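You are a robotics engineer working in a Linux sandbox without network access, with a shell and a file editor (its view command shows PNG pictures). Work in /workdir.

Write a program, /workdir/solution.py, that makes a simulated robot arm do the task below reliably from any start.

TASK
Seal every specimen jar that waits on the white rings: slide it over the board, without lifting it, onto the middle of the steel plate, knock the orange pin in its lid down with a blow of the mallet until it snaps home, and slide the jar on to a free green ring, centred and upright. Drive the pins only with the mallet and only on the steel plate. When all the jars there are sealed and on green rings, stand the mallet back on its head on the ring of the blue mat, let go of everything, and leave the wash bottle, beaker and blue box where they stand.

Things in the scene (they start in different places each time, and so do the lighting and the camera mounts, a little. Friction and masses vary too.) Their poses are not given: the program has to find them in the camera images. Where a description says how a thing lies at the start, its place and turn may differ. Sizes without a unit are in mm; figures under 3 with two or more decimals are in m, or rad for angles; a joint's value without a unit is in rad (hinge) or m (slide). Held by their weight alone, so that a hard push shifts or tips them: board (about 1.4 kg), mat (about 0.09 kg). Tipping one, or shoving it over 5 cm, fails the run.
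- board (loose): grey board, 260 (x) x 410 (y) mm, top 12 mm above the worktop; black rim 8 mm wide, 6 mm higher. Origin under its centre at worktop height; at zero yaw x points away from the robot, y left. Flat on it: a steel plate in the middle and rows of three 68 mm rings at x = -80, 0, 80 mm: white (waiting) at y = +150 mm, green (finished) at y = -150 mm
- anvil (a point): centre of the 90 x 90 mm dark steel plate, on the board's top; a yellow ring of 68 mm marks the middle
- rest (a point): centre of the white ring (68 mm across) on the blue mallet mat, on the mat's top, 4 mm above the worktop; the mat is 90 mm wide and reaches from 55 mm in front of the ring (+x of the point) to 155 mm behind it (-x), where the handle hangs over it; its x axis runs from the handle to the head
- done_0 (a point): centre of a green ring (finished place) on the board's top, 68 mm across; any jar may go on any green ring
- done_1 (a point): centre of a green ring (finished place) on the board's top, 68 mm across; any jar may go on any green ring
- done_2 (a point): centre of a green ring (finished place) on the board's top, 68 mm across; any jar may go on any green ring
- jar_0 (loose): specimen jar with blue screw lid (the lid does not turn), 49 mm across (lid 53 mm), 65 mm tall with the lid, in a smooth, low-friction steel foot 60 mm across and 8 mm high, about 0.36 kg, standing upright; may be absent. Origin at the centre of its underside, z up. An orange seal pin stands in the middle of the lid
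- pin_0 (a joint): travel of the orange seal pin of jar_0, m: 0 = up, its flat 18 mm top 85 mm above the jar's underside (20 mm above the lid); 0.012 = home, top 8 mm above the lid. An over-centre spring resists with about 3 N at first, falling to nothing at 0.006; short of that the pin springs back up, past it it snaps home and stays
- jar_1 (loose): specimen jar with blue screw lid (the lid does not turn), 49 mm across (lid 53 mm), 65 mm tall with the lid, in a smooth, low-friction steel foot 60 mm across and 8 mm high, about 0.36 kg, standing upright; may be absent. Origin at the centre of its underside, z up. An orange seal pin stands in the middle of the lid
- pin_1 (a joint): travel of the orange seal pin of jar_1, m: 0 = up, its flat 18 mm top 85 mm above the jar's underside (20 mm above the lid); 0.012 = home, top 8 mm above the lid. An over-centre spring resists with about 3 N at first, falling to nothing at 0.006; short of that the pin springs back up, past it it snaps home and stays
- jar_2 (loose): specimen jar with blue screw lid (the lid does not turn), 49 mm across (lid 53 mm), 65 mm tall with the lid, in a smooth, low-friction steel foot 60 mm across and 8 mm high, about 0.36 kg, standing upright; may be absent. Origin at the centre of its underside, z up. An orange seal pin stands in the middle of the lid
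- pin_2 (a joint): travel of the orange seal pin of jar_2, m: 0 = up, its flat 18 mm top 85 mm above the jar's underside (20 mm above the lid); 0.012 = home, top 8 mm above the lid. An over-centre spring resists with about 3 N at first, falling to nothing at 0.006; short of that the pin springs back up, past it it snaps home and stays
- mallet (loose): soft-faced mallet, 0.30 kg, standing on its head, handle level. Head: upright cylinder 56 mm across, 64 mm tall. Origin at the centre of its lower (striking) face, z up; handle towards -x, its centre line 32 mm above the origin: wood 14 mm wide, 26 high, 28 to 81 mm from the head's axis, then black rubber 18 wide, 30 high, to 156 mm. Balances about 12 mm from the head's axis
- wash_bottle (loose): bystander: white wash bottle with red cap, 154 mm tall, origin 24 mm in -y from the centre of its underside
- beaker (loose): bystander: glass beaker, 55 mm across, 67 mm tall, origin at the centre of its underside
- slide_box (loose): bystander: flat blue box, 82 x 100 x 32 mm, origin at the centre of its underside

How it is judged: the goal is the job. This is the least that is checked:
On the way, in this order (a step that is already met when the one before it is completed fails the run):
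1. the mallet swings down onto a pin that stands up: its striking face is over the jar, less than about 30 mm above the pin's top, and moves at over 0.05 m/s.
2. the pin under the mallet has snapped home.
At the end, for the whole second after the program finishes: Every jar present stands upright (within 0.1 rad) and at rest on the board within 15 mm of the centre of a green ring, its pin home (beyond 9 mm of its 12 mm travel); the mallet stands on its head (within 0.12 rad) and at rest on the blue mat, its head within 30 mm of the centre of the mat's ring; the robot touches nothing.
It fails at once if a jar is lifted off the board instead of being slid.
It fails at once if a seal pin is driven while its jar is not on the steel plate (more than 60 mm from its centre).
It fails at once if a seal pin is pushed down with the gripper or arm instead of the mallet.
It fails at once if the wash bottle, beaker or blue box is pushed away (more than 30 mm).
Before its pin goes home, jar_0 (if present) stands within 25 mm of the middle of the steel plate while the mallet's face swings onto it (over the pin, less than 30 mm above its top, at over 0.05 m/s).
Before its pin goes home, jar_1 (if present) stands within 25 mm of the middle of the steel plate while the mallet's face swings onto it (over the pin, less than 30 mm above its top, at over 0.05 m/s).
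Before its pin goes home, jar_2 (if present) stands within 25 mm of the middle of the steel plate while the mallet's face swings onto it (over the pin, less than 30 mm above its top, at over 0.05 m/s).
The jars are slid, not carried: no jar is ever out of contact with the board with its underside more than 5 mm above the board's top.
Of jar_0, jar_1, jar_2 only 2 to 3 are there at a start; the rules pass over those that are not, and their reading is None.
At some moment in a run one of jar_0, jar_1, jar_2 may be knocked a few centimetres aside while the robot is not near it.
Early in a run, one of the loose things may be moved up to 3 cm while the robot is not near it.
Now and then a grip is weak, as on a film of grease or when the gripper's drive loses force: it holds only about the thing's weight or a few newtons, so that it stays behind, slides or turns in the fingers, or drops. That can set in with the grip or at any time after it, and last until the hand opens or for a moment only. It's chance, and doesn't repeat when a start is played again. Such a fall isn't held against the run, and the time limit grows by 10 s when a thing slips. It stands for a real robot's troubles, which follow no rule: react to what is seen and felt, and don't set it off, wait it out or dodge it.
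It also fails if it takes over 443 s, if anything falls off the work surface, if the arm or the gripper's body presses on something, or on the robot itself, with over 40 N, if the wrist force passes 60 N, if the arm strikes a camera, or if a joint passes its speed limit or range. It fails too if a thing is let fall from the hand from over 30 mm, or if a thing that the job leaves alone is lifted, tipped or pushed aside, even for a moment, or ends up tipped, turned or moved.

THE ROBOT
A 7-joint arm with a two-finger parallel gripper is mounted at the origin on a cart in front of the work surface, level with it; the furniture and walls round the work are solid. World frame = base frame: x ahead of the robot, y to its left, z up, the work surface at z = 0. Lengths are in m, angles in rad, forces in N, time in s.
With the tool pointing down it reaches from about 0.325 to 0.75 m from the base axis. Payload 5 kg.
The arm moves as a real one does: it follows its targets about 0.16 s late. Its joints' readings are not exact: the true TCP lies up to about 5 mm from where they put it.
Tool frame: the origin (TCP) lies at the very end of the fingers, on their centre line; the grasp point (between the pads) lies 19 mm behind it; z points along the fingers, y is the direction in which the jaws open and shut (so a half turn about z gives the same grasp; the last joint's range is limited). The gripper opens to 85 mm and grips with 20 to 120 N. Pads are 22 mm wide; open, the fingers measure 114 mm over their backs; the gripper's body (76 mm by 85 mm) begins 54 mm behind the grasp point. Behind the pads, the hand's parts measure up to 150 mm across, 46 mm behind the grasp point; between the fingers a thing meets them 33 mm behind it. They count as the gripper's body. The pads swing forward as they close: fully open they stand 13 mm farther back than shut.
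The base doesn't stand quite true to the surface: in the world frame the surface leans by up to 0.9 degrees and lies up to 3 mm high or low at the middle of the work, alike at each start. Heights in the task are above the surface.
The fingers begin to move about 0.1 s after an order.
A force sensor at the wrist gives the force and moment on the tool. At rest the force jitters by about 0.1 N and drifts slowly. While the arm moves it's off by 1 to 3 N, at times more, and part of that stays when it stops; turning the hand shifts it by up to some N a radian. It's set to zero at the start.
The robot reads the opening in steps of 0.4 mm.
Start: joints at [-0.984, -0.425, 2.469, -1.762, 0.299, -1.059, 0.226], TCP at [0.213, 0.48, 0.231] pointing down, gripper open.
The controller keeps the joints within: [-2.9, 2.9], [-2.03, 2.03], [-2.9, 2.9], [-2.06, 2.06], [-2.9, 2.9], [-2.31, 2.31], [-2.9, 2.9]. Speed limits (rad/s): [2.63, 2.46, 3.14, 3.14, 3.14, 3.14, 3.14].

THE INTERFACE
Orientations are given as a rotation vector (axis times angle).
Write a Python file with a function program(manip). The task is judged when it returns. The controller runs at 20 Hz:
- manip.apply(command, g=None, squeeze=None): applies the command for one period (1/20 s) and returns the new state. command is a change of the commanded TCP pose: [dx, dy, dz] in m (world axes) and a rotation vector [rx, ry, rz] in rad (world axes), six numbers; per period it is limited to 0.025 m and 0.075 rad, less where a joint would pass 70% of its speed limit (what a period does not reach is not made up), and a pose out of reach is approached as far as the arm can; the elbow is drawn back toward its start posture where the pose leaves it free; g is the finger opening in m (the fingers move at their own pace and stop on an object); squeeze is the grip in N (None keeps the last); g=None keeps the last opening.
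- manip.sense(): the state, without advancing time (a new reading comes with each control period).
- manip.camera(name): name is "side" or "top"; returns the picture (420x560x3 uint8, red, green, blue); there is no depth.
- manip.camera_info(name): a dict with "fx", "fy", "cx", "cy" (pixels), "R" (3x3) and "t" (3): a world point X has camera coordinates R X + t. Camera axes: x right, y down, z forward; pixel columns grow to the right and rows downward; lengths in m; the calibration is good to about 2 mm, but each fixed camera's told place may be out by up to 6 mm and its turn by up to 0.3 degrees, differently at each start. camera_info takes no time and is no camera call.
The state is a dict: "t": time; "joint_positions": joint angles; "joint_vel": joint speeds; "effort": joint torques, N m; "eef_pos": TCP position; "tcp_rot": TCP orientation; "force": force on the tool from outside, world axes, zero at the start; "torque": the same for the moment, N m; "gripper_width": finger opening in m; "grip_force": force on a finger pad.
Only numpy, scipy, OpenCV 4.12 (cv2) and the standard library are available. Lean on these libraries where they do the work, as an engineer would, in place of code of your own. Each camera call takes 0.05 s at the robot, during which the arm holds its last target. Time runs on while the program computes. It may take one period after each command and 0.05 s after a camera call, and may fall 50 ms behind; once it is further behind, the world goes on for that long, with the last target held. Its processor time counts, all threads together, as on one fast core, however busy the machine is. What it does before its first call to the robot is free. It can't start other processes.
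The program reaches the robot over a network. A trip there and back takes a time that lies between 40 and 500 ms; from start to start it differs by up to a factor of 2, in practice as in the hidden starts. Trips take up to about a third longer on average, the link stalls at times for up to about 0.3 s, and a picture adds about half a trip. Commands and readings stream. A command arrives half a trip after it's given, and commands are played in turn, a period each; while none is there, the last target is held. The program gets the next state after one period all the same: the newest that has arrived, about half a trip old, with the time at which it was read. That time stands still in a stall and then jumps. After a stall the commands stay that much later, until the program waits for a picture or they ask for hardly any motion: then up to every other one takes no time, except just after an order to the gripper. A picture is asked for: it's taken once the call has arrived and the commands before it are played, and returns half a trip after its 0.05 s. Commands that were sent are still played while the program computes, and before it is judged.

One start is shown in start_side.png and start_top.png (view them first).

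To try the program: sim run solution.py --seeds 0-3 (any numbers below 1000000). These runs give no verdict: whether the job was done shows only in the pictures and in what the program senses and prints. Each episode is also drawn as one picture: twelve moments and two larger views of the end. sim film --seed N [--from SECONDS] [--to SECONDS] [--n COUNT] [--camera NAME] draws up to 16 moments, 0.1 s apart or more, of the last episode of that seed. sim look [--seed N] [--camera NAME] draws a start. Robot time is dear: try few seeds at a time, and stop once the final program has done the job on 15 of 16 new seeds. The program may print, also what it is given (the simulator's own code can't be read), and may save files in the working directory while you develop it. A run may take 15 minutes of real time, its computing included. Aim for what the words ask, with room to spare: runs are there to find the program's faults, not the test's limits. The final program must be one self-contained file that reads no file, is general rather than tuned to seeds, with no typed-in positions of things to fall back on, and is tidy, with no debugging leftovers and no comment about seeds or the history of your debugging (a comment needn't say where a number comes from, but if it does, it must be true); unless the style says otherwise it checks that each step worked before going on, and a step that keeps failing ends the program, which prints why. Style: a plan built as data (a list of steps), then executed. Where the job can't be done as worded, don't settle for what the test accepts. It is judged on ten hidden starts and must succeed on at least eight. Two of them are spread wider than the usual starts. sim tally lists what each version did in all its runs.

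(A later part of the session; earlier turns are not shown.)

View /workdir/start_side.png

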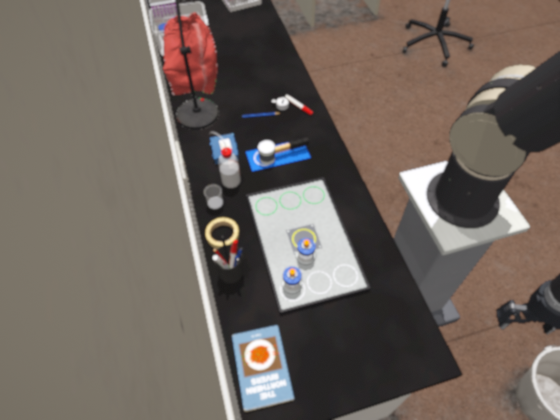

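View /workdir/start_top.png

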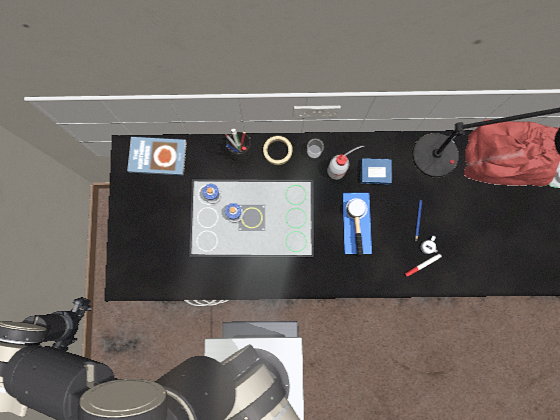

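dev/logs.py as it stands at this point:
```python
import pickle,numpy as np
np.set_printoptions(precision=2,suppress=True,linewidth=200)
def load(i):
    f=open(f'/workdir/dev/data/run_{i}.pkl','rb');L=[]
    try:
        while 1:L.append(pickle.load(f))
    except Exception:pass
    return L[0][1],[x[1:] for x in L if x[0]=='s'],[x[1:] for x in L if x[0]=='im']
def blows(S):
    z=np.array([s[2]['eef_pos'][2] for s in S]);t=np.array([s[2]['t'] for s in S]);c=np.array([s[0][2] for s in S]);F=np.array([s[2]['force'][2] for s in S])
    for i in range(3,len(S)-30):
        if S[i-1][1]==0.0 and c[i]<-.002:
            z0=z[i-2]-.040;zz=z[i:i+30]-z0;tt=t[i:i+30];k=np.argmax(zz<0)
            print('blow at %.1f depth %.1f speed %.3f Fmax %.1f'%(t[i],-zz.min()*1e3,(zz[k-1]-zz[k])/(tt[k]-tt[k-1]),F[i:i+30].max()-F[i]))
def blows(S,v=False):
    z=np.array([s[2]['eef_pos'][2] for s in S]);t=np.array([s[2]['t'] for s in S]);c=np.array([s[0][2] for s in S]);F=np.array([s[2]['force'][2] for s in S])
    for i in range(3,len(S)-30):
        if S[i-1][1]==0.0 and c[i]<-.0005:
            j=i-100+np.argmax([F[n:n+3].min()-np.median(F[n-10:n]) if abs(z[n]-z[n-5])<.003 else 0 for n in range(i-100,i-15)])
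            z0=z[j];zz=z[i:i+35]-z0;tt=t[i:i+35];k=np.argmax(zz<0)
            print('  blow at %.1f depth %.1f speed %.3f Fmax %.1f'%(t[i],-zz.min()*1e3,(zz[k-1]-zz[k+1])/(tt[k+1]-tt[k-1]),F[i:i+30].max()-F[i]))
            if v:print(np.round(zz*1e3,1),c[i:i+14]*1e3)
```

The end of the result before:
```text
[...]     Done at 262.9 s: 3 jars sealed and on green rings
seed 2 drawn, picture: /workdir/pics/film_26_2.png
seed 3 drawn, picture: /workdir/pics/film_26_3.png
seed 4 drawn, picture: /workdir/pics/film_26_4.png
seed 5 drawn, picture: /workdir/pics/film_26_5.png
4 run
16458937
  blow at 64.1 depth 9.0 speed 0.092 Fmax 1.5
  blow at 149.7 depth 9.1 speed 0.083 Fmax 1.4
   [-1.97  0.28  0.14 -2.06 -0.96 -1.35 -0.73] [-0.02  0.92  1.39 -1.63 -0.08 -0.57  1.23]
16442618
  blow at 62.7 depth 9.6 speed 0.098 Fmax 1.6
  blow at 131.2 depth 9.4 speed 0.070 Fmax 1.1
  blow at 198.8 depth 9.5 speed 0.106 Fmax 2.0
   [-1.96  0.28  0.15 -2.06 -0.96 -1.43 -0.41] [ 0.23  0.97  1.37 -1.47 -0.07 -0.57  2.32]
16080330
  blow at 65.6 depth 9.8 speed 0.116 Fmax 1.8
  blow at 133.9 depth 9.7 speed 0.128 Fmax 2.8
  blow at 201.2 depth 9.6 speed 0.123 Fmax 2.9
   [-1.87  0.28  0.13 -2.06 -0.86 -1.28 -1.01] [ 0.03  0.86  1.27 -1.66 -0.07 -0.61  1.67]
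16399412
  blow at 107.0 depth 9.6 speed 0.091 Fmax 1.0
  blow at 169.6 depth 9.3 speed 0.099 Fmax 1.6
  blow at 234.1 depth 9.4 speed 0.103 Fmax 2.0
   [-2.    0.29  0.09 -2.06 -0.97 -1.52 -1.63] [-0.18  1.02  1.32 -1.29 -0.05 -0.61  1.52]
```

```bash
cd /workdir/dev; python3 - <<'E'
from logs import *
import cv2
for i,a,b in((16458937,116,120.5),(16399412,46.5,50.5)):
    _,S,I=load(i)
    for c,g,s in S[::2]:
        if a<s['t']<b:print(round(s['t'],2),g,'z %.1f w %.1f gf %.1f'%(s['eef_pos'][2]*1e3,s['gripper_width']*1e3,s['grip_force']),s['force'])
_,S,I=load(16458937)
ims=[cv2.resize(im[90:220,220:370],None,fx=4,fy=4,interpolation=cv2.INTER_CUBIC) for n,t,im in I if n=='side' and 111<t<135]
cv2.imwrite('a.png',np.hstack(ims)[...,::-1])
E
```

View /workdir/dev/a.png

```text
116.12 None z 78.2 w 80.1 gf 0.0 [-0.54 -1.03  1.38]
116.21 None z 70.7 w 80.1 gf 0.0 [-0.91 -0.83 -0.28]
116.29 None z 61.1 w 80.1 gf 0.0 [-1.21  0.3  -0.32]
116.4 None z 48.3 w 80.1 gf 0.0 [-1.29 -0.93 -1.17]
116.51 None z 38.1 w 80.1 gf 0.0 [-0.57 -0.01 -0.89]
116.6 None z 32.6 w 80.1 gf 0.0 [-0.83 -0.09 -0.72]
116.69 None z 29.6 w 80.1 gf 0.0 [ 0.06 -0.01  0.1 ]
116.81 None z 28.1 w 80.1 gf 0.0 [-0.3  -0.63 -0.22]
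116.88 None z 27.8 w 80.1 gf 0.0 [-0.05 -0.68 -0.17]
117.01 None z 27.4 w 80.1 gf 0.0 [-0.22 -0.51 -0.15]
117.1 None z 27.2 w 80.1 gf 0.0 [-0.38 -0.48 -0.05]
117.19 0.0 z 27.1 w 80.1 gf 0.0 [-0.56 -0.27 -0.15]
117.31 None z 27.1 w 80.1 gf 0.0 [-0.33 -0.25 -0.19]
117.39 None z 27.0 w 80.1 gf 0.0 [-0.32 -0.3  -0.04]
117.51 None z 27.0 w 80.1 gf 0.0 [-0.46 -0.13 -0.09]
117.61 None z 27.0 w 80.1 gf 0.0 [-0.51 -0.31 -0.05]
117.69 None z 27.0 w 79.4 gf 0.0 [-0.36 -0.18 -0.01]
117.81 None z 27.0 w 63.9 gf 0.0 [-0.31 -0.23 -0.07]
117.91 None z 27.2 w 55.2 gf 28.7 [-6.03  1.27 14.65]
118.01 None z 27.2 w 55.2 gf 31.2 [-1.36  0.84  5.92]
118.1 None z 27.2 w 55.2 gf 32.1 [-0.8   0.21  3.38]
118.21 None z 27.0 w 55.9 gf 7.8 [-0.56 -0.53  0.76]
118.31 None z 26.9 w 55.9 gf 7.4 [-0.44 -0.64  0.76]
118.39 None z 26.9 w 55.9 gf 7.3 [-0.47 -0.73  0.39]
118.51 None z 27.0 w 55.9 gf 7.2 [-0.26 -0.52 -0.48]
118.6 None z 27.3 w 55.9 gf 7.1 [-0.4  -0.81 -1.04]
118.7 None z 29.1 w 55.9 gf 6.7 [-0.54 -0.73 -0.56]
118.81 None z 33.7 w 55.9 gf 6.0 [-0.24  0.94 -0.5 ]
118.91 None z 37.2 w 55.6 gf 6.3 [-0.72  0.11  0.24]
119.01 None z 38.1 w 55.6 gf 7.3 [ 0.01 -0.17  0.44]
119.11 None z 37.7 w 55.6 gf 7.3 [ 0.38 -1.18  0.35]
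119.21 None z 37.1 w 55.6 gf 7.5 [ 0.31 -1.11  0.59]
119.3 None z 36.8 w 55.6 gf 7.5 [ 0.49 -1.11  0.78]
119.4 None z 36.8 w 55.6 gf 7.5 [ 0.37 -1.13  0.49]
119.51 None z 36.7 w 55.6 gf 7.5 [ 0.42 -0.93  0.31]
119.61 None z 36.6 w 55.6 gf 7.6 [ 0.5  -0.76  0.56]
119.71 None z 36.7 w 55.6 gf 7.5 [ 0.04  0.03 -0.34]
119.8 None z 36.8 w 55.2 gf 21.8 [-0.34 -0.11 -1.85]
119.9 None z 36.9 w 65.8 gf 0.0 [-0.35 -0.5  -0.19]
120.0 None z 37.0 w 66.2 gf 0.0 [-0.46 -0.41 -0.1 ]
120.09 None z 37.0 w 66.2 gf 0.0 [-0.32 -0.44  0.06]
120.21 None z 37.0 w 66.2 gf 0.0 [-0.53 -0.44 -0.05]
120.31 None z 37.0 w 66.2 gf 0.0 [-0.35 -0.47 -0.04]
120.39 None z 37.0 w 66.2 gf 0.0 [-0.28 -0.31 -0.23]
120.49 None z 38.2 w 66.2 gf 0.0 [-0.37 -0.14 -1.05]
46.6 None z 66.7 w 80.1 gf 0.0 [ 2.21 -0.61 -0.08]
46.69 None z 56.8 w 80.1 gf 0.0 [ 1.2  -1.1   0.22]
46.77 None z 48.6 w 80.1 gf 0.0 [ 1.92 -0.57  0.35]
46.89 None z 39.1 w 80.1 gf 0.0 [ 1.66 -0.45 -0.87]
46.99 None z 33.1 w 80.1 gf 0.0 [ 1.25 -1.18 -0.59]
47.08 None z 29.6 w 80.1 gf 0.0 [ 1.2  -0.97 -0.06]
47.19 None z 27.9 w 80.1 gf 0.0 [ 1.29 -0.64 -0.4 ]
47.29 None z 27.6 w 80.1 gf 0.0 [ 1.31 -0.4  -0.22]
47.38 None z 27.5 w 80.1 gf 0.0 [ 1.5  -0.38 -0.3 ]
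47.49 None z 27.5 w 80.1 gf 0.0 [ 1.4  -0.34  0.25]
47.59 None z 27.5 w 80.1 gf 0.0 [ 1.4  -0.41 -0.01]
47.7 None z 27.3 w 80.1 gf 0.0 [ 1.3  -0.24  0.09]
47.78 None z 27.3 w 80.1 gf 0.0 [ 1.56 -0.43  0.16]
47.87 None z 27.2 w 73.3 gf 0.0 [ 1.46 -0.28  0.09]
47.98 None z 27.3 w 56.7 gf 0.0 [ 1.66 -0.31  0.77]
48.08 None z 27.6 w 55.2 gf 31.4 [0.26 0.25 1.5 ]
48.19 None z 27.5 w 55.2 gf 31.6 [ 1.32 -0.29  3.34]
48.29 None z 27.3 w 55.9 gf 6.8 [ 1.45 -0.46  0.8 ]
48.39 None z 27.1 w 55.9 gf 6.2 [ 1.4  -0.85  0.7 ]
48.49 None z 27.2 w 55.9 gf 5.9 [ 1.08 -1.13 -0.5 ]
48.6 None z 28.5 w 55.9 gf 5.6 [ 1.3  -0.69 -0.3 ]
48.68 None z 31.2 w 55.9 gf 5.2 [ 1.59 -1.02 -0.65]
48.78 None z 35.7 w 55.9 gf 4.8 [ 1.1  -1.02 -0.47]
48.89 None z 38.4 w 55.9 gf 6.1 [ 1.07 -0.56 -0.49]
48.99 None z 38.4 w 55.9 gf 6.1 [ 1.15 -0.88  0.62]
49.09 None z 37.7 w 55.9 gf 6.2 [ 1.08 -0.82  0.51]
49.2 None z 37.2 w 55.6 gf 6.2 [ 1.31 -1.52  0.53]
49.28 None z 37.1 w 55.6 gf 6.3 [ 1.51 -1.08  0.36]
49.38 None z 37.0 w 55.6 gf 6.4 [ 1.67 -1.15  0.21]
49.49 None z 36.9 w 55.6 gf 6.6 [ 1.53 -0.89  0.44]
49.59 None z 36.8 w 55.6 gf 6.7 [ 1.58 -0.61 -0.2 ]
49.69 None z 37.0 w 55.2 gf 21.8 [ 0.8  -0.32 -1.14]
49.79 None z 37.1 w 64.6 gf 0.0 [ 0.88 -1.02  0.63]
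49.88 None z 37.2 w 66.2 gf 0.0 [ 0.91 -1.03  0.2 ]
49.99 None z 37.3 w 66.2 gf 0.0 [ 1.19 -0.85  0.55]
50.09 None z 37.3 w 66.2 gf 0.0 [ 1.07 -0.93  0.32]
50.19 None z 37.2 w 66.2 gf 0.0 [ 1.04 -0.97  0.18]
50.3 None z 37.5 w 66.2 gf 0.0 [ 0.95 -0.77 -0.05]
50.39 None z 39.7 w 66.2 gf 0.0 [ 0.82 -0.79 -0.37]
50.47 None z 45.7 w 66.2 gf 0.0 [ 0.07 -1.04 -0.95]
```

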